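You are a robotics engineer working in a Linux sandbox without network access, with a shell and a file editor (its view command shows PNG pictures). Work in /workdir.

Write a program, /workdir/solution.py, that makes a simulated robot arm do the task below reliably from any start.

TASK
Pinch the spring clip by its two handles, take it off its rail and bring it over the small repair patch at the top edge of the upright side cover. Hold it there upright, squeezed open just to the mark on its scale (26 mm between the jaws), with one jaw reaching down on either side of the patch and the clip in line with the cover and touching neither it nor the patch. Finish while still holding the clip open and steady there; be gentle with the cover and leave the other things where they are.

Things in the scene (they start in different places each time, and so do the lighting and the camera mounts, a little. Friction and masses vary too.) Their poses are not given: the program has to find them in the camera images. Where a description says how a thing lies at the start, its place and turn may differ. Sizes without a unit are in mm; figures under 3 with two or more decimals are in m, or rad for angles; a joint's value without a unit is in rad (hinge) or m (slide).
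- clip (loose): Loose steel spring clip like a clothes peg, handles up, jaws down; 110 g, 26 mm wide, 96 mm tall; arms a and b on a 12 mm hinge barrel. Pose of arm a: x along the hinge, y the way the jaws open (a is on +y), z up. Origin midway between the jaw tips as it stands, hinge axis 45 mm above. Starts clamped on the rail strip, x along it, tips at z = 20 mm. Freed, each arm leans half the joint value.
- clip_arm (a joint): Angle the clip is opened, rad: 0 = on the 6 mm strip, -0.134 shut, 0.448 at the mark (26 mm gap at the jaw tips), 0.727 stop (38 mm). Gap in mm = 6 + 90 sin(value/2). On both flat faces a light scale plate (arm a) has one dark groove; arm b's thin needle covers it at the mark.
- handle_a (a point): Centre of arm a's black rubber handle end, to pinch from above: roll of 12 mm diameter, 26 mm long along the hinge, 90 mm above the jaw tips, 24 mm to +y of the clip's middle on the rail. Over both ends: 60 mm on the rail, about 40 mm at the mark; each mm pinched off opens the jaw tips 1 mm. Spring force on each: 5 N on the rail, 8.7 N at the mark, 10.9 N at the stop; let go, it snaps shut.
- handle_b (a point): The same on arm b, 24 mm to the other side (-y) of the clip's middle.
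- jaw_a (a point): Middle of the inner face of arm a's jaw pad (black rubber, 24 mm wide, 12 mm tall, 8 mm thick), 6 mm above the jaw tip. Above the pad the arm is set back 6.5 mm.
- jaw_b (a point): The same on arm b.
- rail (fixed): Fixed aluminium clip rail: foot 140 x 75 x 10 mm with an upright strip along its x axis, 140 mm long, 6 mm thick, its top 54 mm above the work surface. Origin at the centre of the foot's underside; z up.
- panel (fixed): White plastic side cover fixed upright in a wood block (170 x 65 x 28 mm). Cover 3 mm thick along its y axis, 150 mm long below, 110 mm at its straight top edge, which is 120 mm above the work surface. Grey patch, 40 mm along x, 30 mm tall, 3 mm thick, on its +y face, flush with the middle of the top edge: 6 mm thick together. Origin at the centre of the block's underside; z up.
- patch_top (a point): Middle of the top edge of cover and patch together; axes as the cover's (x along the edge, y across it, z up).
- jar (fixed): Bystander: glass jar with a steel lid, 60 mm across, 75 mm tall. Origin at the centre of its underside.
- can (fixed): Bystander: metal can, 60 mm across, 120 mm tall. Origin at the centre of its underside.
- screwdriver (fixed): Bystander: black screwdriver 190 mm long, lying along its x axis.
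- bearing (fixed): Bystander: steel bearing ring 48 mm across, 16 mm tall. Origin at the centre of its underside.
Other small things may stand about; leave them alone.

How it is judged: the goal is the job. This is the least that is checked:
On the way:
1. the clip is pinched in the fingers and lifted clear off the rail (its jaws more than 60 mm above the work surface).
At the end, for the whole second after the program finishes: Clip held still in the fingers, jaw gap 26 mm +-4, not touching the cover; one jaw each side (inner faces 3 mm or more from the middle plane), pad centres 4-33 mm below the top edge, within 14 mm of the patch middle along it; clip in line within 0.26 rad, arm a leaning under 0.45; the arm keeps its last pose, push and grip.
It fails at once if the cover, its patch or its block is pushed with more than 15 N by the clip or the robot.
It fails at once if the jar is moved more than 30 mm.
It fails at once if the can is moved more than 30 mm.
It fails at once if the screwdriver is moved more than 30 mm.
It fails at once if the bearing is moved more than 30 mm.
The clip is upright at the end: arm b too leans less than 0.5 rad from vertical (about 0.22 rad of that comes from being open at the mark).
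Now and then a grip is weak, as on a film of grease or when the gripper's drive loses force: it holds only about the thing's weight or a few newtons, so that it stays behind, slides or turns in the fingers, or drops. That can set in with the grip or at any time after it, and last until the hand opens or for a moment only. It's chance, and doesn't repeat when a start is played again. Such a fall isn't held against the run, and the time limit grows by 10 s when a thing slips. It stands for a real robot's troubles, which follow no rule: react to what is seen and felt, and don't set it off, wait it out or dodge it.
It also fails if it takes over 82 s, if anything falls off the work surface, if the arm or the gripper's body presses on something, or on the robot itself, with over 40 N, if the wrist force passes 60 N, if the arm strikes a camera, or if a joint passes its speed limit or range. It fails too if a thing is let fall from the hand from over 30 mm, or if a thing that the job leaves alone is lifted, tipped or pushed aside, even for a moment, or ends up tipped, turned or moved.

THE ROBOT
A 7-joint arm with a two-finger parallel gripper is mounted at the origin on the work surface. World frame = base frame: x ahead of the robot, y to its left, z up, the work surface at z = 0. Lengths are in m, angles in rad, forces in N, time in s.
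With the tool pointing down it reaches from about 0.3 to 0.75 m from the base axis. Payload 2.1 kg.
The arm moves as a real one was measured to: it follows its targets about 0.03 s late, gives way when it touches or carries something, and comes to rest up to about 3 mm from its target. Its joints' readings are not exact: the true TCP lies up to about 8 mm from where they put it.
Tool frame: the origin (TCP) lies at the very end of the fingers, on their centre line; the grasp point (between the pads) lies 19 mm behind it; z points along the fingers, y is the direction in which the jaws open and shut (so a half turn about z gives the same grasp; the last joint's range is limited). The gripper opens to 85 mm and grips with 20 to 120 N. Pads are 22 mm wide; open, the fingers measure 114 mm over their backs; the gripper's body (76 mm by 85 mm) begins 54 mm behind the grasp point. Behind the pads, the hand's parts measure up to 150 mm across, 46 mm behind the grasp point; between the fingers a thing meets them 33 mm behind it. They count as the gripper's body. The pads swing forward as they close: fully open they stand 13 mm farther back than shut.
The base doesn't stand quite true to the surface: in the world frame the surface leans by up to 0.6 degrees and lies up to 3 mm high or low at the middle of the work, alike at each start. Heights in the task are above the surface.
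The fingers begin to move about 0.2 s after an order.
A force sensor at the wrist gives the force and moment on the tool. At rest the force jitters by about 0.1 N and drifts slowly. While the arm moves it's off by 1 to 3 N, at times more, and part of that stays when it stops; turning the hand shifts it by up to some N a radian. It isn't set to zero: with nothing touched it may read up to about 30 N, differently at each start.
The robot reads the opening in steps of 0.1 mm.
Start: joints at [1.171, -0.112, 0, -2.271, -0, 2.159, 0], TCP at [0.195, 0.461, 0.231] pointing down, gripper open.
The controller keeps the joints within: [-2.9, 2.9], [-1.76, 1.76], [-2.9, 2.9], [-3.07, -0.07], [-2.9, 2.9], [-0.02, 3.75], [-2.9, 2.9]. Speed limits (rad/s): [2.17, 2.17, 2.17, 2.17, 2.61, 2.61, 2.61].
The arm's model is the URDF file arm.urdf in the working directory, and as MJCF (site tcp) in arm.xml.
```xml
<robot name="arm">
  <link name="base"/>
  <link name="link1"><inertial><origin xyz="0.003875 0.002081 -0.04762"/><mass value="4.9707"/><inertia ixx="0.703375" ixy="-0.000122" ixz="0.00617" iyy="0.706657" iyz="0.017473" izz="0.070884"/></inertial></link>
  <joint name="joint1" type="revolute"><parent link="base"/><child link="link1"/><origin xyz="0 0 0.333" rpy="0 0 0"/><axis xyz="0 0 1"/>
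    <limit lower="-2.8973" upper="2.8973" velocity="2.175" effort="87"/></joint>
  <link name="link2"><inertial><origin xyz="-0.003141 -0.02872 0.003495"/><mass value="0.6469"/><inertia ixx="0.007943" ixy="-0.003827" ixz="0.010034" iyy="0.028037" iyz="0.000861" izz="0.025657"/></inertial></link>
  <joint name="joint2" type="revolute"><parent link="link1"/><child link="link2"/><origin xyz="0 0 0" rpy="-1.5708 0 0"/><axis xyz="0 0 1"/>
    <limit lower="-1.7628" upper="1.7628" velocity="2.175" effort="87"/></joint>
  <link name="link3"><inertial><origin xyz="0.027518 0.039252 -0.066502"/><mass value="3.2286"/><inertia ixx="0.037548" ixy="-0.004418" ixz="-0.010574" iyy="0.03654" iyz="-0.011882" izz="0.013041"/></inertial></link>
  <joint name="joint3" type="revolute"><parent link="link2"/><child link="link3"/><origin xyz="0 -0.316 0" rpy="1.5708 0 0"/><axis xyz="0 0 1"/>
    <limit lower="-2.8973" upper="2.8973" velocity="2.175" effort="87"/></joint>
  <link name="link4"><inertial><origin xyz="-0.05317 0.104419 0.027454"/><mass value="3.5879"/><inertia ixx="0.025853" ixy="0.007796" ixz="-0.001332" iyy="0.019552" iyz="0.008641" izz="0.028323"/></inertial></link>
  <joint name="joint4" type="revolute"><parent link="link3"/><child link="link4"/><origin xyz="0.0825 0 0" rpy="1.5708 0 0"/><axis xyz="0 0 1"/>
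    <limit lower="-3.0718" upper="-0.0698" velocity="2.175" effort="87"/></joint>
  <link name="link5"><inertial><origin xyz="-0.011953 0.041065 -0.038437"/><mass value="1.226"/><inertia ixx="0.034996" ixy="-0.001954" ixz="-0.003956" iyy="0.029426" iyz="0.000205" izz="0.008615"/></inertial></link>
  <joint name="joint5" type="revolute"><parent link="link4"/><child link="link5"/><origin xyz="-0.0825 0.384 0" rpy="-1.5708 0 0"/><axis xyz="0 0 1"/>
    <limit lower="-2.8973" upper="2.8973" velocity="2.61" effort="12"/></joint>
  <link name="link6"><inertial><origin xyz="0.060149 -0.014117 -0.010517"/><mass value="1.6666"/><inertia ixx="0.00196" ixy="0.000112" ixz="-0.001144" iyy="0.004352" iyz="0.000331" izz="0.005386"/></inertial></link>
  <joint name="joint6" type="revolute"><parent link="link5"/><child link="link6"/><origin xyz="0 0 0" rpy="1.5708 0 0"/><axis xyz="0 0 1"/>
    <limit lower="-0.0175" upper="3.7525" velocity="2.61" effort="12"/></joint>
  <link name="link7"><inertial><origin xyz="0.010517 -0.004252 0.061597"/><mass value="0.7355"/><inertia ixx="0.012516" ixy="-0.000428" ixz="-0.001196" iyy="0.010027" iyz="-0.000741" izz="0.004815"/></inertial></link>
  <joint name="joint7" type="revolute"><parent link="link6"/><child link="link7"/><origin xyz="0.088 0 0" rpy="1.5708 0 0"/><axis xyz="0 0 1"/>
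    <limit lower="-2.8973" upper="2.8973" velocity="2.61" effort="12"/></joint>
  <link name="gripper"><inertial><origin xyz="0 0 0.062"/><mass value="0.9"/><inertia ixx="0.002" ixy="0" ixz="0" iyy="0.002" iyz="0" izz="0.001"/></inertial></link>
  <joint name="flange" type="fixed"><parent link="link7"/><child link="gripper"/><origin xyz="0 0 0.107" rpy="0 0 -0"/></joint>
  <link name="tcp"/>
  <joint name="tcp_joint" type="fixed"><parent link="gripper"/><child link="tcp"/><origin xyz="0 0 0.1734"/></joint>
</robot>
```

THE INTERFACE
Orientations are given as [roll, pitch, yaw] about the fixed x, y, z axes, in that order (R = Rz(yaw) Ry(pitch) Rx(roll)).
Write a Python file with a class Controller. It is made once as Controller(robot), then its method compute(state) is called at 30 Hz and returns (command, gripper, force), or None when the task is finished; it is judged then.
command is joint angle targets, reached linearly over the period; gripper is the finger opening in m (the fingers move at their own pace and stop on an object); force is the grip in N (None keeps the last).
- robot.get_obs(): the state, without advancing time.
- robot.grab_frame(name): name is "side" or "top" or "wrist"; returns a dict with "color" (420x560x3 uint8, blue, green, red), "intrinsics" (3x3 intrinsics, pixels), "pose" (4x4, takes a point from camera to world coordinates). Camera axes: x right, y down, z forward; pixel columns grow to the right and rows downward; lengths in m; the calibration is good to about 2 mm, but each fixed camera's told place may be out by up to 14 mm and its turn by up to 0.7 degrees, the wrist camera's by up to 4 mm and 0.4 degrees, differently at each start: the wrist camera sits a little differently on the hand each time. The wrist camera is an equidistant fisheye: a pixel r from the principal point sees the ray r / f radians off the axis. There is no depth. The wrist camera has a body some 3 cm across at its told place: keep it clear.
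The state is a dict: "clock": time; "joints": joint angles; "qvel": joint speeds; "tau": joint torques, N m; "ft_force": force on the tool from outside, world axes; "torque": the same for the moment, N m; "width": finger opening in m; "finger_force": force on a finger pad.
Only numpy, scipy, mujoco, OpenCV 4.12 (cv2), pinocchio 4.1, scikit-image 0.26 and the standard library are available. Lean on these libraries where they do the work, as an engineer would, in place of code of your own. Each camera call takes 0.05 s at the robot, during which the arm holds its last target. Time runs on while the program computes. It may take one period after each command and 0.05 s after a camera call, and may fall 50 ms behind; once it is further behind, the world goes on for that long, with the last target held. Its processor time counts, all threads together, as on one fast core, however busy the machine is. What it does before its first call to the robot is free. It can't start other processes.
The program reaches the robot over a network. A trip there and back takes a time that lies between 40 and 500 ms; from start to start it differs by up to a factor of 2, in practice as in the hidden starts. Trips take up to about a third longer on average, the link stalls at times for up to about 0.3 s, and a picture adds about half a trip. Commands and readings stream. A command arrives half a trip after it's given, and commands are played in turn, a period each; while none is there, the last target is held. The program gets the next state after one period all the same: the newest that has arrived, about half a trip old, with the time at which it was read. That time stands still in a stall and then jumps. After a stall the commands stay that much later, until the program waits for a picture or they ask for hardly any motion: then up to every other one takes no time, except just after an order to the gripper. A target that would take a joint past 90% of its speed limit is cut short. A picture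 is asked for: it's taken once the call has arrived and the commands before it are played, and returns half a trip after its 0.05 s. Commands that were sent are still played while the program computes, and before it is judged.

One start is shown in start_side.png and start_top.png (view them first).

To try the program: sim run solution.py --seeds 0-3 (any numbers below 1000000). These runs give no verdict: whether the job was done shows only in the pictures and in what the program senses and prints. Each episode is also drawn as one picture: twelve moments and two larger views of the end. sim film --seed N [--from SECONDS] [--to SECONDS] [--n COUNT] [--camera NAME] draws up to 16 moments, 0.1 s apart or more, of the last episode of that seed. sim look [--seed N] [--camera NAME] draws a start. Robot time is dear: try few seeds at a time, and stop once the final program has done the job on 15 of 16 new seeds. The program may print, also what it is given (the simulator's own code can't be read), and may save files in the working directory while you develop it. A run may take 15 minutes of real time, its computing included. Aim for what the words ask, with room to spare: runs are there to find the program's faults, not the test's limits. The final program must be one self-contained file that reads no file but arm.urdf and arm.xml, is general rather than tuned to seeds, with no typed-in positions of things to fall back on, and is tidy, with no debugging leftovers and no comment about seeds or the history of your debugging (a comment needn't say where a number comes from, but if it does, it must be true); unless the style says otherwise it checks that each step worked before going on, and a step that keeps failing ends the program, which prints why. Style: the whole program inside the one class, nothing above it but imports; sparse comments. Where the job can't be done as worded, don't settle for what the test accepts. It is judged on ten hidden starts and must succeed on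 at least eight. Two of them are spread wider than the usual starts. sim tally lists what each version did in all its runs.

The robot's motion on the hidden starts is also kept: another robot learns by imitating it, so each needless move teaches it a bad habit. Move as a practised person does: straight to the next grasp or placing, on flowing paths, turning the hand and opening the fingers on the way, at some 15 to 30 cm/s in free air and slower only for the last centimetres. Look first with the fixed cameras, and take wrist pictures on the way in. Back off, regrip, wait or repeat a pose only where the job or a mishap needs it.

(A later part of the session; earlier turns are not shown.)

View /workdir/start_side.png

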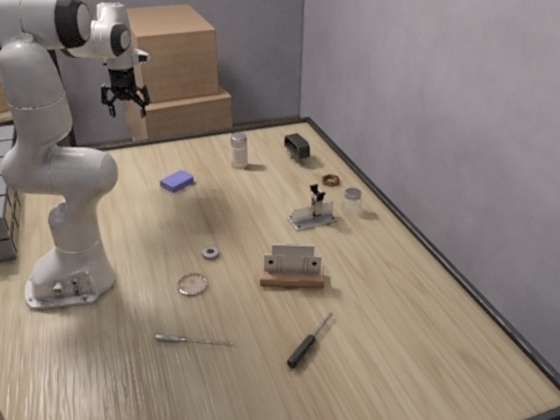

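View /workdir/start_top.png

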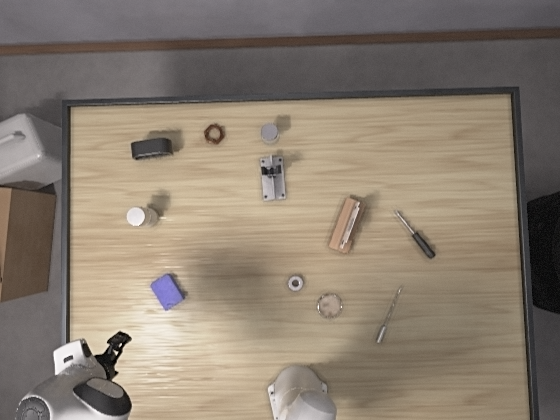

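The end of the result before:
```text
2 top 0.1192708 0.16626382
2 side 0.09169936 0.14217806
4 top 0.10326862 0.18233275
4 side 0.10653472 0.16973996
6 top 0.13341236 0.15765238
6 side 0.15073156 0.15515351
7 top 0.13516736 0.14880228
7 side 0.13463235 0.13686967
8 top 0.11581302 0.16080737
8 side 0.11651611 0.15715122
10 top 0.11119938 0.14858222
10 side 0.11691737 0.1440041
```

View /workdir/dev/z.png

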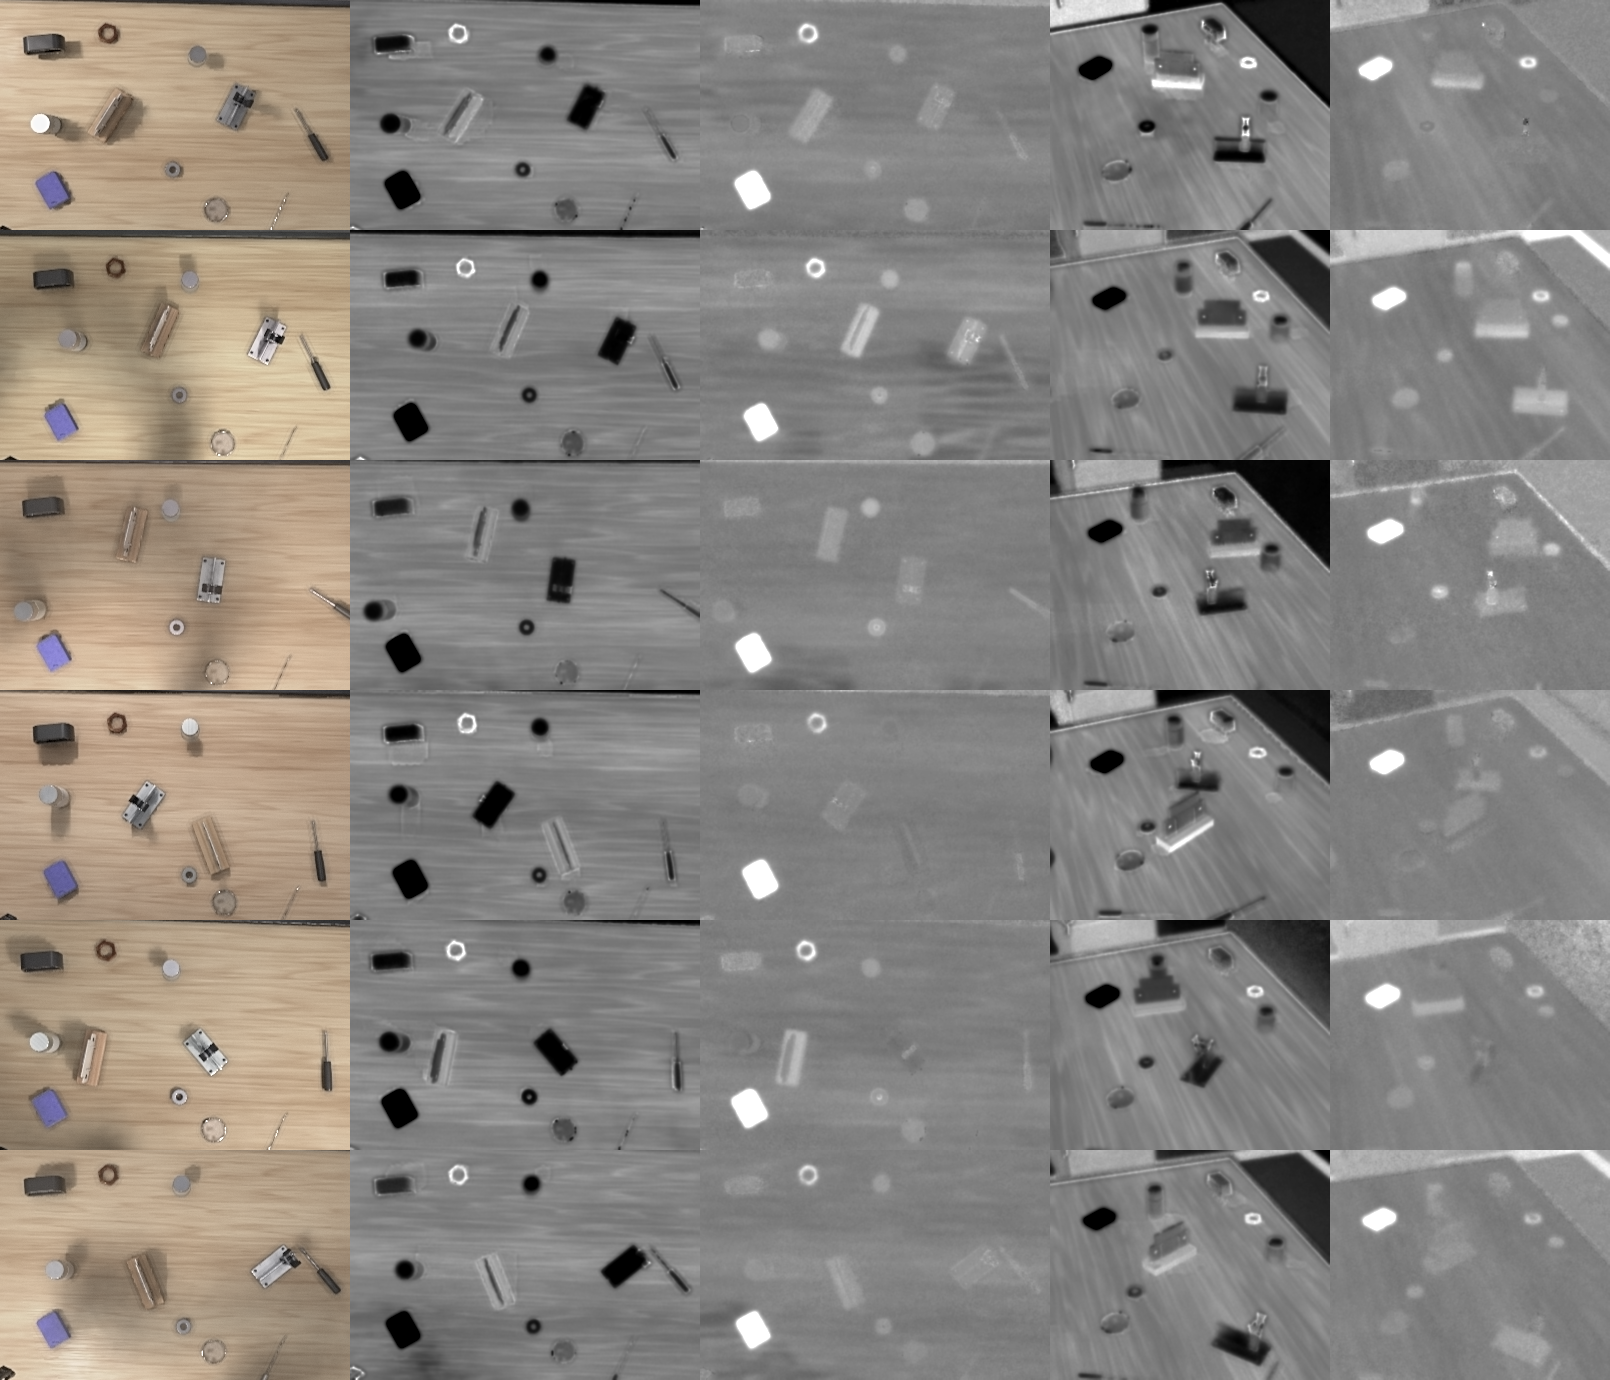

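```bash
cd /workdir; cat > dev/vis.py <<'E'
import cv2, numpy as np
def project(f,P):
    T,K=f['pose'],f['intrinsics']
    c=(P-T[:3,3])@T[:3,:3]
    r=np.hypot(c[...,0],c[...,1])+1e-9
    k=np.arctan2(r,c[...,2])/r if f['fish'] else 1/np.maximum(c[...,2],1e-3)
    return c[...,:2]*(k*K[0,0])[...,None]+K[:2,2]
def sample(img,uv,fill=0):
    m=np.ascontiguousarray(uv,np.float32); sh=m.shape[:-1]
    m=m.reshape(-1,sh[-1],2)
    return cv2.remap(img,m,None,cv2.INTER_LINEAR,borderValue=fill).reshape(sh)
def lattice(xs,ys,zs): return np.stack(np.meshgrid(xs,ys,zs,indexing='ij'),-1).reshape(-1,3)
def features(f):
    I=cv2.GaussianBlur(f['color'].astype(np.float32),(0,0),.7)
    L=np.log(I+8); ch=L[...,2]-L[...,0]; v=I.mean(2)
    wood=(ch[::4,::4]>.15)&(v[::4,::4]>45)
    f['sat']=ch/np.median(ch[::4,::4][wood]); f['val']=v/np.median(v[::4,::4][wood])
    f['grey']=np.clip(1-np.abs(f['sat']),0,.8)*np.clip(f['val']/.45,0,1)**2
    f['tint']=np.clip(f['sat'],.6,1.3)
    return f
def sweep(f,key,groups,lo,hi,step,yaws,fill):
    pad=int(.125/step)+1
    xs=np.arange(lo[0]-pad*step,hi[0]+pad*step,step); ys=np.arange(lo[1]-pad*step,hi[1]+pad*step,step)
    nx,ny=len(xs)-2*pad,len(ys)-2*pad
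    layers={z:sample(f[key],project(f,lattice(xs,ys,[z]).reshape(len(xs),len(ys),3)),fill) for z in np.unique(np.vstack(groups)[:,2])}
    out=np.zeros((len(groups),len(yaws),nx,ny),np.float32)
    for k,a in enumerate(yaws):
        R=np.array([[np.cos(a),-np.sin(a)],[np.sin(a),np.cos(a)]])
        for g,P in enumerate(groups):
            for (i,j),z in zip(np.rint(P[:,:2]@R.T/step).astype(int)+pad,P[:,2]):
                out[g,k]+=layers[z][i:i+nx,j:j+ny]
            out[g,k]/=len(P)
    return out,xs[pad:-pad],ys[pad:-pad]
ls=np.linspace
def rail_score(f,lo,hi,step,yaws):
    foot=lattice(ls(-.063,.063,7),[-.031,-.015,.015,.031],[.01])
    ring=np.vstack([lattice(ls(-.06,.06,7),[-.047,.047],[.01]),lattice([-.08,.08],ls(-.03,.03,4),[.01])])
    (a,b),xs,ys=sweep(f,'grey',[foot,ring],lo,hi,step,yaws,.3)
    return a-b,xs,ys
def panel_score(f,lo,hi,step,yaws,side):
    if side:
        cover=np.vstack([lattice(ls(-.066,.066,7),[0],[.045,.075]),lattice(ls(-.047,.047,5),[0],[.11])])
        block=lattice(ls(-.075,.075,9),[0],[.0,.018])
        ring=np.vstack([lattice(ls(-.06,.06,5),[0],[.135]),lattice([-.09,.09],[0],[.075,.11])])
        (c,b,r),xs,ys=sweep(f,'tint',[cover,block,ring],lo,hi,step,yaws,1)
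        return np.minimum(1-c,b-1)+.5*(r-c)+.5*(b-r),xs,ys
    cover=lattice(ls(-.05,.05,9),[0],[.11])
    block=np.vstack([lattice(ls(-.078,.078,9),[-.026,.026],[.028]),lattice([-.08,.08],[-.013,.013],[.028])])
    ring=np.vstack([lattice(ls(-.075,.075,7),[-.044,.044],[.028]),lattice([-.097,.097],ls(-.025,.025,3),[.028])])
    (c,b,r),xs,ys=sweep(f,'tint',[cover,block,ring],lo,hi,step,yaws,1)
    return np.minimum(r-c,2*(b-np.maximum(r,.95)))+.3*(b-c),xs,ys
def peaks(S,xs,ys,yaws):
    S=S.copy(); o=[]
    for n in range(2):
        k,i,j=np.unravel_index(S.argmax(),S.shape); o.append((xs[i],ys[j],yaws[k],S[k,i,j]))
        S[:,np.hypot(*np.meshgrid(xs-xs[i],ys-ys[j],indexing='ij'))<.09]=-9
    return np.array(o)
def pose(x,y,a,z=0):
    T=np.eye(4); T[:2,:2]=[[np.cos(a),-np.sin(a)],[np.sin(a),np.cos(a)]]; T[:3,3]=x,y,z; return T
def ap(T,P): return np.asarray(P)@T[:3,:3].T+T[:3,3]
E
cat > dev/t1.py <<'E'
import sys; sys.path.insert(0,'dev')
from vis import *
import pickle,glob,time
np.set_printoptions(precision=3,suppress=True,linewidth=160)
D=pickle.load(open(sorted(glob.glob('dev/starts/*.pkl'))[1],'rb'))
yaws=np.arange(-np.pi/2,np.pi/2-.01,np.pi/30); out=[]
for s in range(2,51):
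    f=dict(D['top'],fish=False,color=cv2.imread(f'dev/looks/top_{s}.png')); t=time.time(); features(f)
    r=peaks(*rail_score(f,(.2,-.5),(.85,.5),.005,yaws),yaws); p=peaks(*panel_score(f,(.2,-.5),(.85,.5),.005,yaws,0),yaws)
    print(s,r[0],r[1,3].round(2),p[0],p[1,3].round(2),round(time.time()-t,2))
    I=f['color'].copy()
    for o,(a,b,z) in ((r[0],(.07,.0375,.01)),(p[0],(.085,.0325,.028))):
        cv2.polylines(I,[project(f,ap(pose(*o[:3]),[[a,b,z],[a,-b,z],[-a,-b,z],[-a,b,z]])).round().astype(np.int32)],1,(0,255,0))
    out.append(I[120:320,160:410])
cv2.imwrite('dev/z.png',np.vstack([np.hstack(out[i*7:i*7+7]) for i in range(7)]))
E
python dev/t1.py
```

View /workdir/dev/z.png

```text
2 [ 0.59  -0.17  -0.524  0.597] 0.33 [ 0.565  0.23  -0.524  0.335] 0.18 0.17
3 [0.445 0.18  0.105 0.616] 0.33 [ 0.56  -0.19  -0.419  0.464] 0.18 0.06
4 [ 0.575 -0.265 -0.524  0.603] 0.25 [ 0.615  0.07  -0.419  0.502] 0.21 0.07
5 [ 0.425  0.13  -0.105  0.623] 0.36 [ 0.55  -0.24  -0.524  0.312] 0.22 0.07
6 [ 0.55  -0.09  -0.105  0.636] 0.35 [ 0.7    0.165 -0.209  0.319] 0.18 0.07
7 [ 0.57   0.125 -0.628  0.62 ] 0.34 [ 0.43  -0.085  0.419  0.41 ] 0.21 0.07
8 [ 0.51  -0.07   0.733  0.628] 0.33 [ 0.505  0.29  -0.209  0.321] 0.26 0.07
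9 [ 0.635  0.15  -0.105  0.592] 0.33 [ 0.505 -0.1    0.524  0.544] 0.22 0.07
10 [ 0.56  -0.29  -0.942  0.694] 0.3 [0.515 0.12  0.419 0.528] 0.16 0.07
11 [ 0.47  -0.285 -0.628  0.599] 0.26 [ 0.43   0.295 -0.419  0.458] 0.21 0.07
12 [ 0.585  0.04  -0.314  0.704] 0.33 [ 0.42  -0.105 -0.419  0.557] 0.22 0.07
13 [ 0.51   0.115 -0.314  0.69 ] 0.32 [ 0.555 -0.26  -0.524  0.268] 0.14 0.07
14 [0.555 0.25  0.209 0.714] 0.36 [ 0.65  -0.155  0.105  0.292] 0.22 0.07
15 [ 0.51  -0.2   -0.942  0.662] 0.27 [ 0.5    0.055 -0.209  0.353] 0.16 0.07
16 [0.46  0.215 0.419 0.661] 0.29 [ 0.635 -0.1    0.419  0.395] 0.22 0.07
17 [ 0.63  -0.21  -0.105  0.678] 0.33 [0.46  0.18  0.209 0.319] 0.14 0.07
18 [ 0.72   0.12  -0.524  0.634] 0.31 [ 0.63  -0.275 -0.     0.218] 0.2 0.07
19 [ 0.59   0.215 -0.419  0.623] 0.28 [ 0.51  -0.05  -0.     0.529] 0.22 0.07
20 [0.595 0.19  0.314 0.65 ] 0.32 [ 0.46  -0.115  0.628  0.483] 0.2 0.13
21 [ 0.585 -0.185 -0.733  0.589] 0.25 [ 0.465  0.285 -0.419  0.193] 0.17 0.07
22 [0.63  0.27  0.105 0.657] 0.33 [ 0.42  -0.325  0.419  0.229] 0.21 0.07
23 [ 0.515 -0.25  -0.628  0.682] 0.29 [ 0.645  0.195 -0.419  0.525] 0.18 0.07
24 [ 0.515  0.22  -0.105  0.699] 0.35 [ 0.425 -0.415 -0.105  0.211] 0.21 0.07
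25 [ 0.585 -0.355 -0.628  0.672] 0.34 [0.435 0.15  0.419 0.486] 0.19 0.07
26 [ 0.585 -0.135  0.524  0.678] 0.38 [ 0.53   0.2   -0.419  0.339] 0.15 0.07
27 [ 0.615  0.14  -0.209  0.632] 0.36 [ 0.47  -0.105 -0.419  0.529] 0.23 0.07
28 [ 0.535 -0.245 -0.733  0.683] 0.33 [0.57  0.145 0.524 0.31 ] 0.23 0.07
29 [ 0.5   -0.1   -0.209  0.677] 0.29 [ 0.41   0.145 -0.105  0.306] 0.16 0.07
30 [ 0.46  -0.255 -0.314  0.693] 0.33 [ 0.475  0.345 -0.419  0.201] 0.16 0.07
31 [0.45  0.13  0.105 0.69 ] 0.32 [ 0.635 -0.185 -0.419  0.442] 0.19 0.07
32 [0.62  0.24  0.105 0.632] 0.38 [ 0.51  -0.23   0.209  0.318] 0.2 0.07
33 [ 0.59   0.2   -0.105  0.62 ] 0.3 [ 0.625 -0.14  -0.     0.331] 0.23 0.07
34 [ 0.425 -0.17   0.105  0.688] 0.29 [0.47  0.21  0.419 0.275] 0.18 0.07
35 [0.395 0.16  0.942 0.689] 0.29 [0.375 0.35  0.733 0.173] 0.17 0.08
36 [ 0.605 -0.22  -0.209  0.673] 0.36 [0.445 0.085 0.524 0.165] 0.16 0.09
37 [0.45  0.115 0.314 0.622] 0.37 [ 0.73   0.39  -0.838  0.189] 0.16 0.07
38 [ 0.46  -0.22   0.419  0.626] 0.3 [ 0.695  0.095 -0.     0.591] 0.2 0.07
39 [0.445 0.23  0.209 0.707] 0.33 [ 0.53  -0.11  -0.314  0.341] 0.16 0.07
40 [ 0.515  0.145 -0.838  0.616] 0.37 [ 0.495 -0.24  -0.209  0.294] 0.23 0.07
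41 [ 0.515 -0.14   0.209  0.638] 0.27 [0.64  0.255 0.209 0.356] 0.17 0.07
42 [ 0.58  -0.255 -0.209  0.664] 0.31 [0.5   0.18  0.314 0.383] 0.16 0.07
43 [ 0.555 -0.23   0.105  0.667] 0.36 [ 0.535  0.155 -0.524  0.24 ] 0.15 0.07
44 [ 0.5   -0.31   0.733  0.66 ] 0.37 [0.57  0.41  0.209 0.171] 0.15 0.08
45 [ 0.56  -0.095  0.419  0.578] 0.33 [0.445 0.19  0.105 0.197] 0.17 0.07
46 [ 0.62  -0.185 -0.105  0.628] 0.3 [0.555 0.045 0.314 0.427] 0.19 0.07
47 [ 0.69  -0.05   0.105  0.592] 0.34 [0.665 0.145 0.419 0.428] 0.2 0.07
48 [ 0.485 -0.105  0.628  0.609] 0.36 [ 0.8    0.34  -1.571  0.157] 0.15 0.07
49 [ 0.585 -0.19   0.524  0.608] 0.3 [0.55  0.125 0.628 0.36 ] 0.17 0.07
50 [ 0.63  -0.26   0.105  0.675] 0.33 [ 0.565  0.145 -0.     0.451] 0.24 0.07
```

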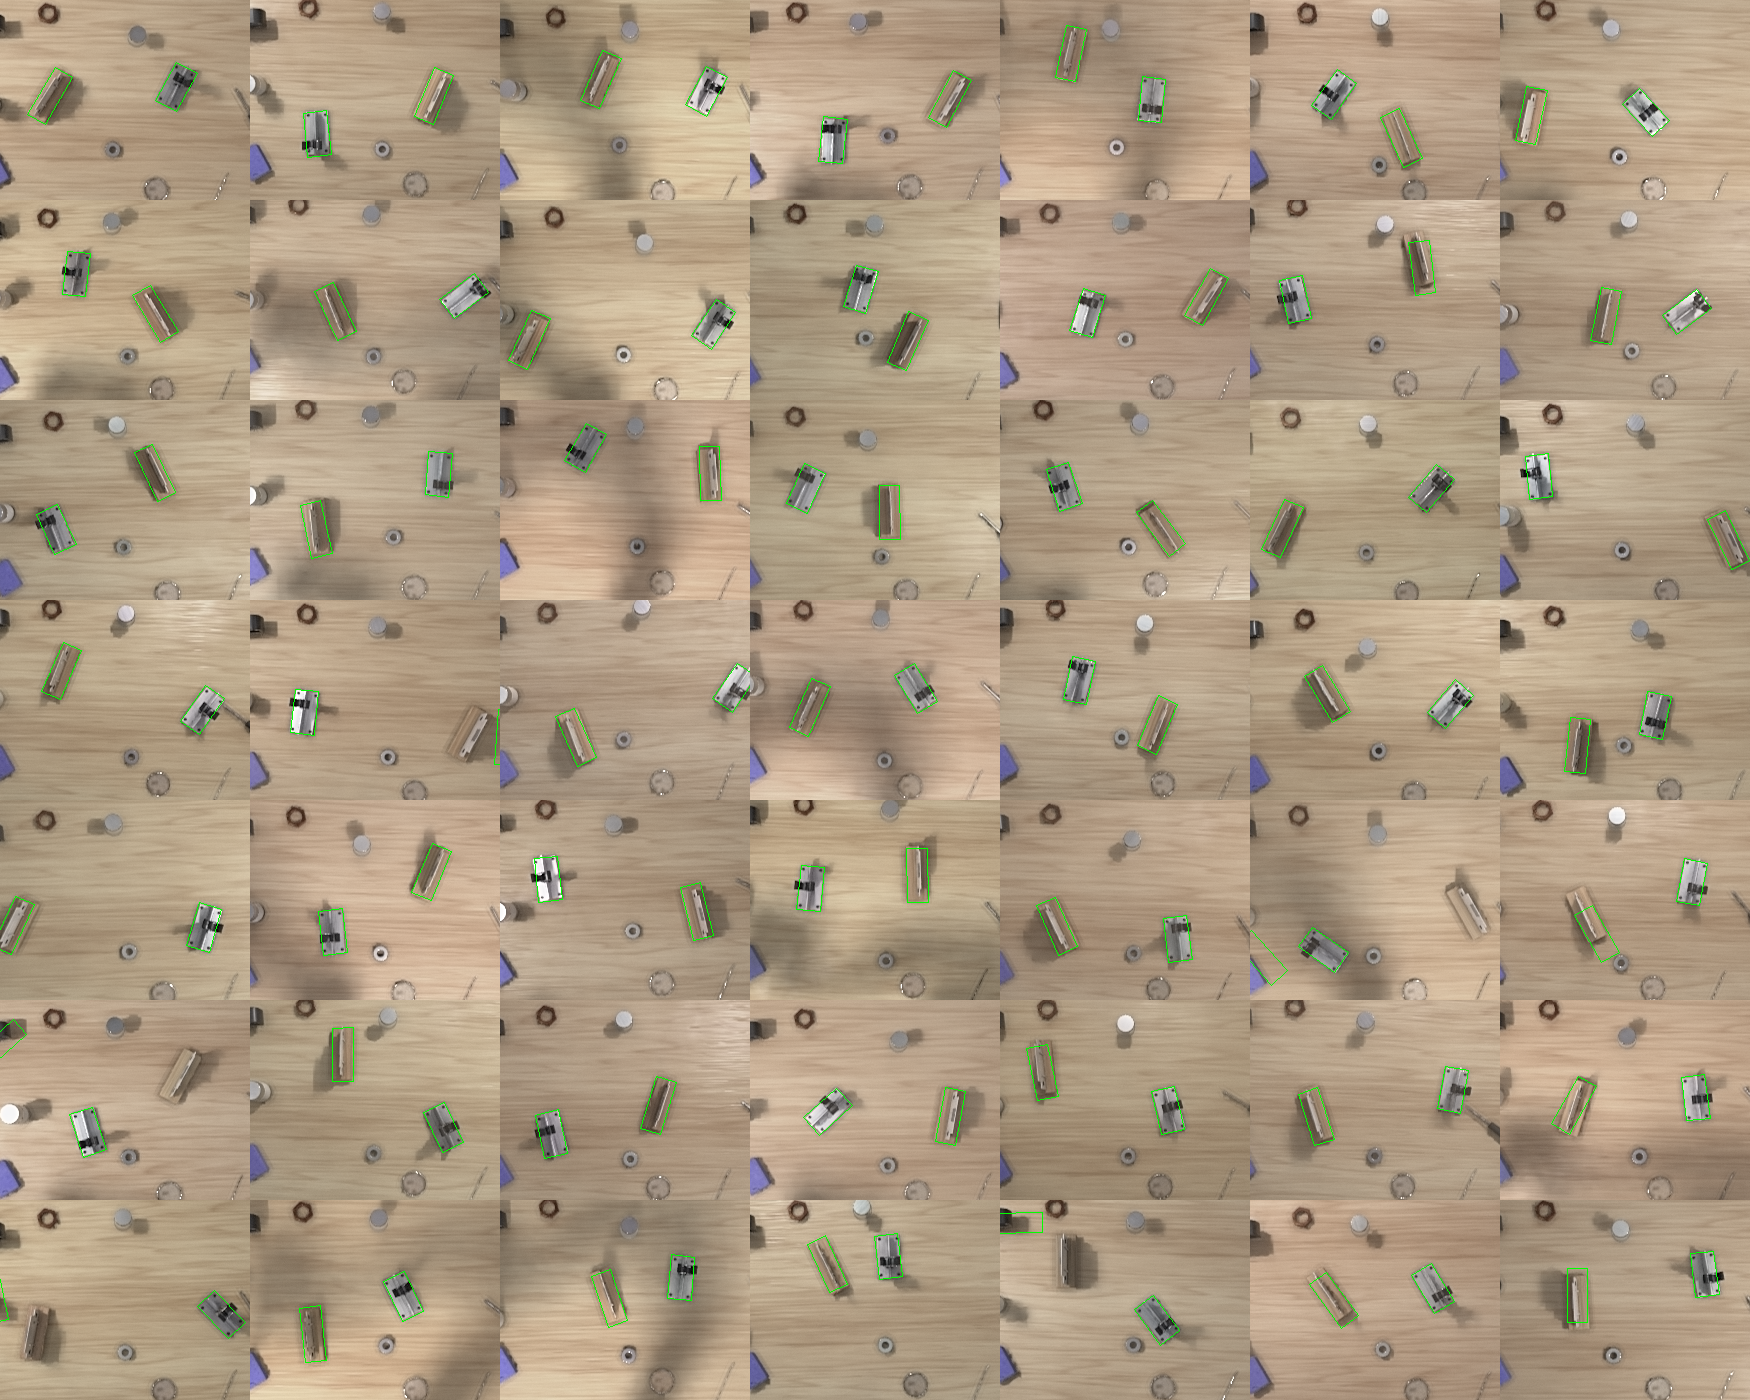

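```bash
cd /workdir; cat > dev/mk.py <<'E'
import sys; sys.path.insert(0,'dev')
from vis import *
import pickle,glob
from scipy.spatial.transform import Rotation as Rot
D=pickle.load(open(sorted(glob.glob('dev/starts/*.pkl'))[1],'rb'))
def blobs(I,K,near):
    L=np.log(cv2.GaussianBlur(I.astype(np.float32),(0,0),2.5)+8); o=[]
    for m,p in zip((L[...,0]-L[...,1],(L[...,2]-L[...,1])),near):
        m=m.copy(); Y,X=np.mgrid[:420,:560]; m[np.hypot(X-p[0],Y-p[1])>38]=-1
        k=m>np.median(m[m>-1])*.4+.6*m.max(); n,lab,st,c=cv2.connectedComponentsWithStats(k.astype(np.uint8)); c=c[lab.ravel()[m.argmax()]]
        r=np.linalg.inv(K)@[*c,1]; o.append(r/np.linalg.norm(r))
    return np.array(o)
near={'top':[(158,290),(212,132)],'side':[(172,182),(323,174)]}
out={}
for s in range(2,51):
    out[s]={}
    for c in near:
        I=cv2.imread(f'dev/looks/{c}_{s}.png'); K=D[c]['intrinsics']
        R=Rot.align_vectors(blobs(D[c]['color'],K,near[c]),blobs(I,K,near[c]))[0]
        T=D[c]['pose'].copy(); T[:3,:3]=T[:3,:3]@R.as_matrix()
        out[s][c]=dict(color=I,intrinsics=K,pose=T)
        if R.magnitude()>.08: print(s,c,R.magnitude())
pickle.dump(out,open('dev/looks.pkl','wb'))
E
python dev/mk.py
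cat >> dev/vis.py <<'E'
from scipy import ndimage
def outline_score(f,lo,hi,step,yaws,half,z):
    xs=np.arange(lo[0],hi[0],step); ys=np.arange(lo[1],hi[1],step)
    L=sample(np.log(f['val']+.1),project(f,lattice(xs,ys,[z]).reshape(len(xs),len(ys),3)))
    gx,gy=np.gradient(L); o=[]
    for a in yaws:
        c,s=np.cos(a),np.sin(a); S=[]
        for n,t,d,l in (((c,s),(-s,c),half[0],half[1]),((-s,c),(c,s),half[1],half[0])):
            n,t=np.array(n),np.array(t)
            g=np.clip(np.abs(gx*n[0]+gy*n[1])-np.abs(gx*t[0]+gy*t[1]),0,.08)/.08
            g=np.pad(g,24); 
            for sg in (-1,1):
                idx=np.rint((sg*d*n+np.outer(ls(-.85*l,.85*l,int(l/.007)),t))/step).astype(int)+24
                S.append(sum(g[i:i+len(xs),j:j+len(ys)] for i,j in idx)/len(idx))
        o.append(np.mean(np.sqrt(S),0)**2)
    return np.array(o)
E
cat > dev/t1.py <<'E'
import sys; sys.path.insert(0,'dev')
from vis import *
import pickle,glob,time
np.set_printoptions(precision=3,suppress=True,linewidth=160)
LK=pickle.load(open('dev/looks.pkl','rb'))
yaws=np.arange(-np.pi/2,np.pi/2-.01,np.pi/30); out=[]
for s in range(2,51):
    t=time.time(); f=features(dict(LK[s]['top'],fish=False)); g=features(dict(LK[s]['side'],fish=False))
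    lo,hi=(.2,-.5),(.85,.5)
    A,xs,ys=panel_score(f,lo,hi,.005,yaws,0); B,_,_=panel_score(g,lo,hi,.005,yaws,1); C=outline_score(f,(xs[0],ys[0]),(xs[-1]+.001,ys[-1]+.001),.005,yaws,(.085,.0325),.028)
    B=ndimage.maximum_filter(B,(3,13,11))
    P=[peaks(S,xs,ys,yaws) for S in (A,B,C,A+B+C)]; p=P[3]
    print(s,p[0,:3],*[q[:,3].round(2) for q in P],round(time.time()-t,2))
    I=f['color'].copy()
    for o,(a,b,z) in ((p[0],(.085,.0325,.028)),):
        cv2.polylines(I,[project(f,ap(pose(*o[:3]),[[a,b,z],[a,-b,z],[-a,-b,z],[-a,b,z]])).round().astype(np.int32)],1,(0,255,0))
    out.append(I[120:320,160:410])
cv2.imwrite('dev/z.png',np.vstack([np.hstack(out[i*7:i*7+7]) for i in range(7)]))
E
python dev/t1.py
```

View /workdir/dev/z.png

```text
6 top 0.2523001895267081
6 side 0.1675216370738994
11 side 0.08077917748578996
18 top 0.08784755912361196
18 side 0.11826635741930597
30 side 0.08328019365270636
44 top 0.16617910657094886
2 [ 0.565  0.23  -0.628] [0.35 0.18] [0.57 0.53] [0.6  0.52] [1.28 0.87] 0.55
3 [ 0.54  -0.145 -0.524] [0.5  0.19] [0.44 0.43] [0.54 0.54] [1.34 0.83] 0.17
4 [ 0.62   0.105 -0.314] [0.49 0.2 ] [0.64 0.57] [0.53 0.52] [1.49 0.72] 0.17
5 [ 0.545 -0.235 -0.524] [0.33 0.22] [0.6  0.58] [0.6  0.55] [1.25 0.85] 0.18
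6 [ 0.755  0.265 -0.   ] [0.25 0.2 ] [0.6  0.59] [0.52 0.47] [1.2  0.64] 0.18
7 [ 0.45  -0.06   0.419] [0.41 0.21] [0.54 0.51] [0.52 0.47] [1.35 0.79] 0.17
8 [ 0.485  0.285 -0.209] [0.31 0.26] [0.6  0.57] [0.59 0.55] [1.38 0.7 ] 0.18
9 [ 0.505 -0.09   0.419] [0.56 0.22] [0.38 0.33] [0.66 0.57] [1.57 0.6 ] 0.25
10 [0.485 0.12  0.419] [0.51 0.16] [0.49 0.44] [0.56 0.56] [1.52 0.61] 0.17
11 [ 0.395  0.365 -0.524] [0.42 0.22] [0.6  0.54] [0.57 0.51] [0.86 0.79] 0.17
12 [ 0.425 -0.1   -0.419] [0.58 0.23] [0.64 0.56] [0.68 0.53] [1.78 0.68] 0.17
13 [ 0.545 -0.24  -0.628] [0.29 0.14] [0.59 0.51] [0.52 0.5 ] [1.34 0.58] 0.18
14 [ 0.665 -0.14   0.314] [0.3  0.22] [0.54 0.51] [0.59 0.53] [1.16 0.78] 0.17
15 [ 0.49   0.085 -0.105] [0.34 0.16] [0.63 0.57] [0.5  0.46] [1.28 0.69] 0.17
16 [ 0.65  -0.07   0.314] [0.38 0.25] [0.63 0.62] [0.59 0.49] [1.48 0.82] 0.23
17 [0.46  0.205 0.105] [0.31 0.15] [0.54 0.47] [0.61 0.47] [1.2  0.74] 0.17
18 [ 0.6   -0.305  0.105] [0.24 0.23] [0.52 0.5 ] [0.72 0.47] [0.77 0.76] 0.17
19 [ 0.525 -0.045 -0.   ] [0.47 0.22] [0.64 0.61] [0.54 0.44] [1.56 0.81] 0.24
20 [ 0.435 -0.125  0.524] [0.45 0.2 ] [0.59 0.53] [0.56 0.51] [1.52 0.62] 0.18
21 [ 0.485  0.275 -0.628] [0.2  0.16] [0.5  0.45] [0.62 0.56] [1.07 0.69] 0.18
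22 [ 0.425 -0.3    0.419] [0.28 0.21] [0.42 0.39] [0.58 0.52] [1.08 0.79] 0.18
23 [ 0.62   0.215 -0.314] [0.49 0.18] [0.6  0.55] [0.6  0.49] [1.59 0.82] 0.2
24 [ 0.45  -0.275 -0.524] [0.2  0.19] [0.5  0.45] [0.62 0.54] [1.   0.77] 0.2
25 [0.42  0.165 0.314] [0.45 0.18] [0.64 0.62] [0.64 0.51] [1.68 0.75] 0.24
26 [ 0.52   0.225 -0.524] [0.32 0.15] [0.64 0.56] [0.48 0.44] [1.19 0.67] 0.2
27 [ 0.455 -0.08  -0.314] [0.53 0.25] [0.57 0.49] [0.6  0.54] [1.62 0.85] 0.19
28 [0.585 0.18  0.524] [0.3 0.2] [0.52 0.48] [0.65 0.46] [1.31 0.67] 0.19
29 [ 0.415  0.175 -0.209] [0.28 0.15] [0.57 0.53] [0.62 0.51] [1.21 0.7 ] 0.51
30 [ 0.425  0.28  -0.105] [0.2  0.16] [0.59 0.56] [0.63 0.51] [0.8  0.64] 0.18
31 [ 0.655 -0.185 -0.419] [0.47 0.19] [0.62 0.58] [0.59 0.54] [1.52 0.74] 0.18
32 [ 0.48  -0.225  0.105] [0.33 0.2 ] [0.34 0.32] [0.53 0.52] [1.1 0.6] 0.17
33 [ 0.62  -0.115  0.105] [0.34 0.23] [0.47 0.43] [0.47 0.47] [1.18 0.69] 0.2
34 [0.465 0.22  0.524] [0.26 0.18] [0.62 0.61] [0.54 0.52] [1.33 0.76] 0.18
35 [ 0.525 -0.275  0.628] [0.17 0.16] [0.42 0.41] [0.59 0.41] [0.95 0.59] 0.19
36 [0.495 0.105 0.419] [0.16 0.16] [0.57 0.53] [0.71 0.46] [1.32 0.64] 0.19
37 [ 0.635 -0.155 -0.524] [0.19 0.17] [0.46 0.46] [0.59 0.56] [1.06 0.76] 0.18
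38 [ 0.675  0.125 -0.   ] [0.56 0.17] [0.65 0.62] [0.46 0.46] [1.51 0.75] 0.19
39 [ 0.53  -0.105 -0.419] [0.36 0.16] [0.59 0.56] [0.52 0.52] [1.4  0.68] 0.19
40 [ 0.505 -0.205 -0.209] [0.3 0.2] [0.58 0.56] [0.55 0.5 ] [1.27 0.65] 0.19
41 [0.63  0.26  0.209] [0.36 0.17] [0.6  0.58] [0.6  0.45] [1.43 0.68] 0.2
42 [0.495 0.175 0.314] [0.39 0.17] [0.62 0.59] [0.52 0.45] [1.41 0.77] 0.19
43 [ 0.515  0.155 -0.314] [0.25 0.16] [0.5  0.48] [0.61 0.49] [1.25 0.69] 0.18
44 [ 0.425  0.345 -0.419] [0.19 0.18] [0.38 0.37] [0.68 0.51] [1.01 0.65] 0.19
45 [0.45  0.21  0.105] [0.22 0.18] [0.41 0.38] [0.55 0.5 ] [1.09 0.72] 0.18
46 [0.545 0.065 0.314] [0.43 0.2 ] [0.58 0.56] [0.46 0.46] [1.34 0.75] 0.17
47 [0.65  0.16  0.419] [0.46 0.2 ] [0.45 0.42] [0.61 0.55] [1.33 0.78] 0.17
48 [ 0.645  0.2   -0.   ] [0.16 0.14] [0.6  0.59] [0.72 0.5 ] [1.22 0.69] 0.17
49 [0.56  0.15  0.628] [0.37 0.17] [0.36 0.33] [0.58 0.45] [1.11 0.7 ] 0.2
50 [ 0.545  0.15  -0.   ] [0.44 0.18] [0.53 0.52] [0.51 0.51] [1.34 0.72] 0.18
```

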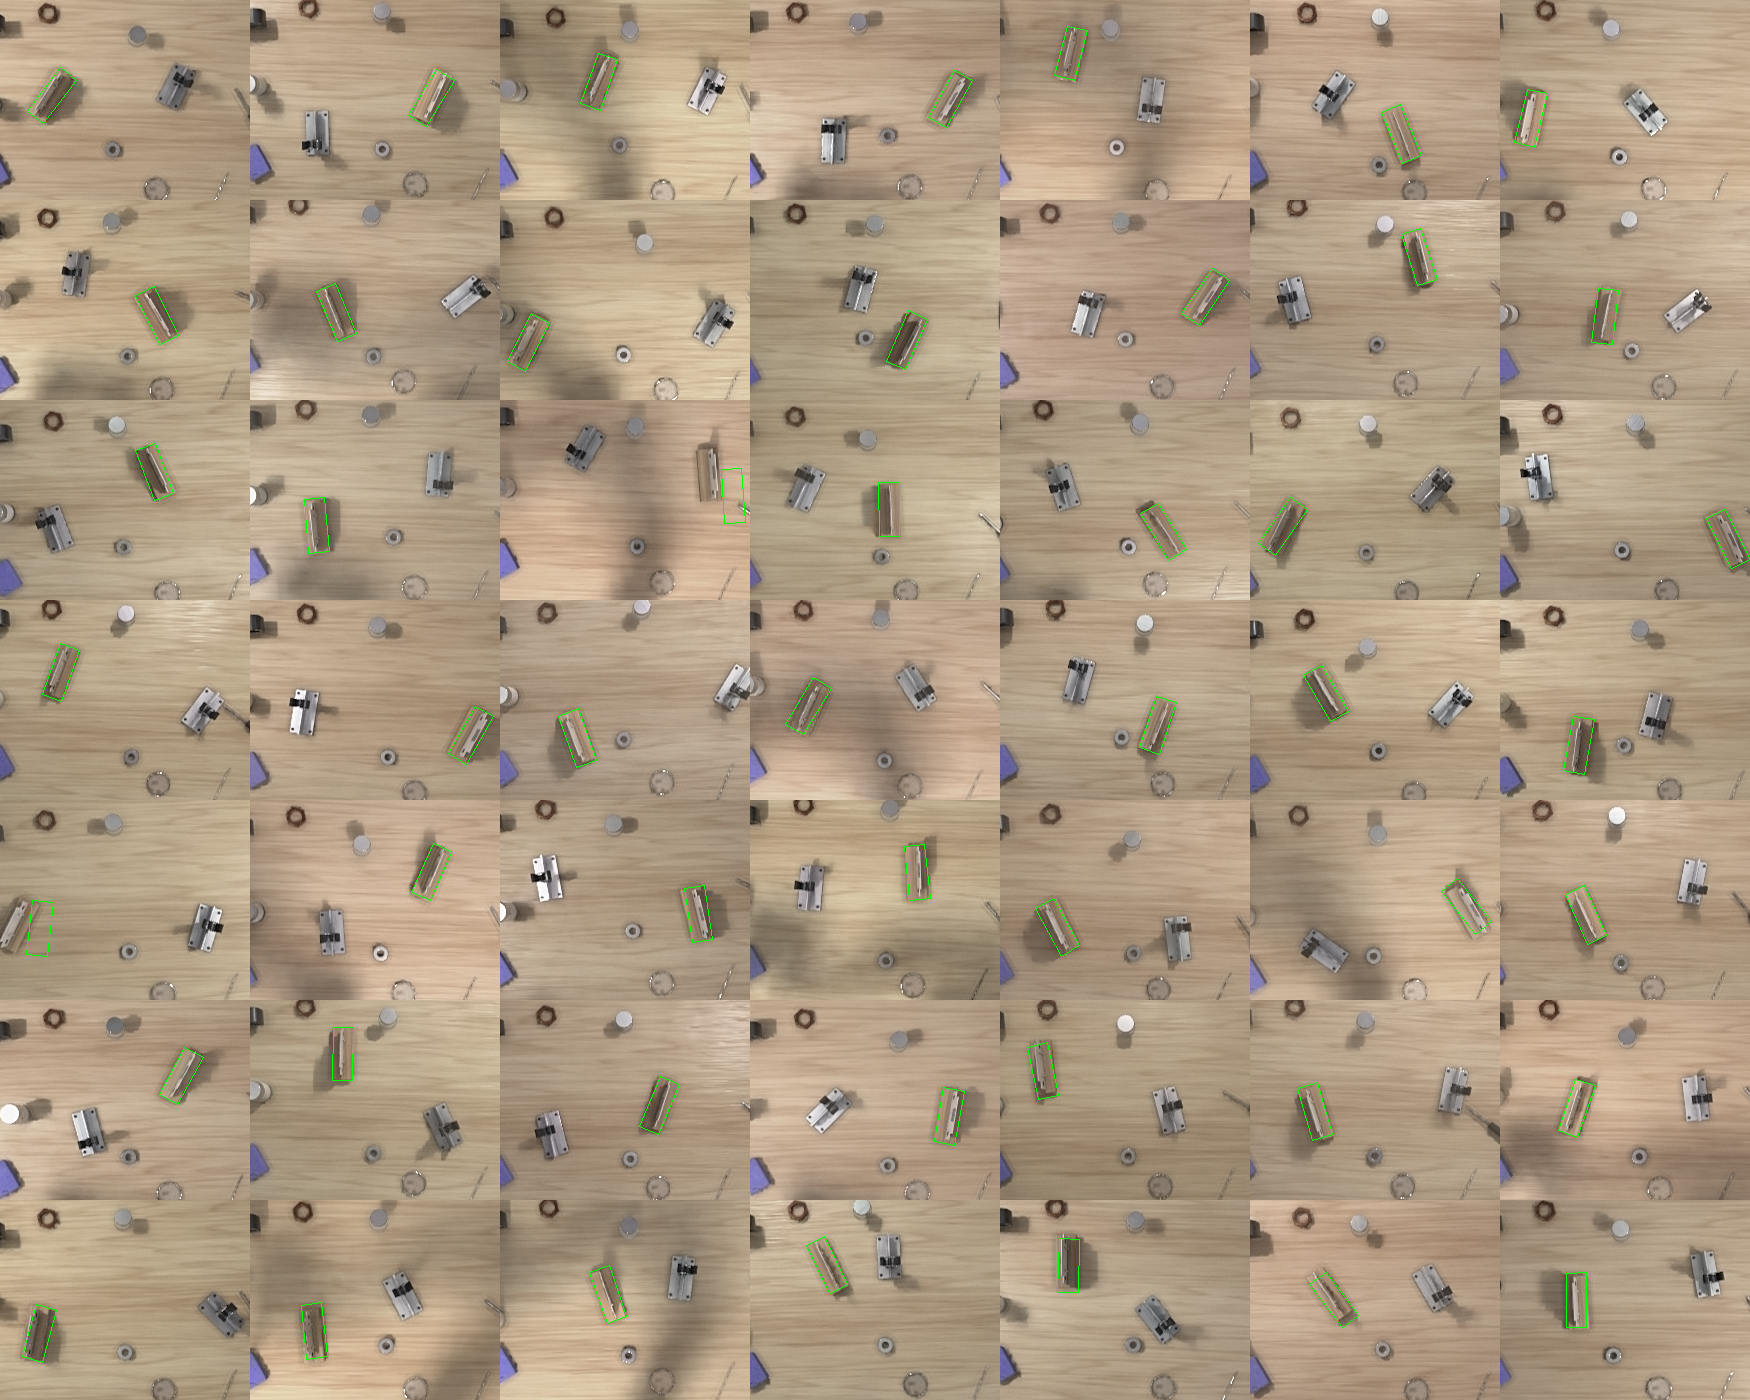

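```bash
cd /workdir; cat > dev/t2.py <<'E'
import sys; sys.path.insert(0,'dev')
from vis import *
import pickle,glob,time
np.set_printoptions(precision=4,suppress=True,linewidth=160)
fr,log=pickle.load(open('dev/ex1.pkl','rb'))
def ray(f,uv):
    d=(np.array(uv,float)-f['intrinsics'][:2,2])/f['intrinsics'][0,0]; t=np.linalg.norm(d)
    return f['pose'][:3,:3]@np.r_[d/t*np.sin(t),np.cos(t)]
def bp(f,uv,z):
    r=ray(f,uv);o=f['pose'][:3,3]; return o+r*(z-o[2])/r[2]
for k in (5,6):
    f=features(dict(fr[k],fish=True)); yaws=np.arange(-1,0,.02)
    r=peaks(*rail_score(f,(.45,-.3),(.6,-.15),.002,yaws),yaws)[0]; print(r)
Ti=np.linalg.inv(pose(*r[:3]))
c=lambda u,v:(120+(u+.5)/4-.5,170+(v+.5)/4-.5)
for p in [(325,106),(546,175),(224,506),(422,567)]: print(ap(Ti,bp(f,c(*p),.01)))
for p in [(305,52),(598,135),(444,603)]: print(ap(Ti,bp(f,c(*p),.01)))
print(ap(Ti,bp(f,c(363,760),.113)),ap(Ti,bp(f,c(310,545),.065)),ap(Ti,bp(f,c(370,457),.02)),ap(Ti,bp(f,c(428,142),.054)))
f=fr[1]
for p in [(1014-560,32),(1042-560,182)]: print(bp(f,p,.12))
E
python dev/t2.py
```

```text
[ 0.574  -0.264  -0.62    0.7196]
[ 0.572  -0.266  -0.72    0.6494]
[-0.0584 -0.0305  0.01  ]
[-0.0616  0.0267  0.01  ]
[ 0.0616 -0.0238  0.01  ]
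[0.0584 0.0337 0.01  ]
[-0.0696 -0.0395  0.01  ]
[-0.0758  0.035   0.01  ]
[0.0676 0.0431 0.01  ]
[0.0437 0.0285 0.113 ] [0.0268 0.0027 0.065 ] [0.0245 0.0097 0.02  ] [-0.0734 -0.0024  0.054 ]
[0.5514 0.1726 0.12  ]
[0.6566 0.2027 0.12  ]
```

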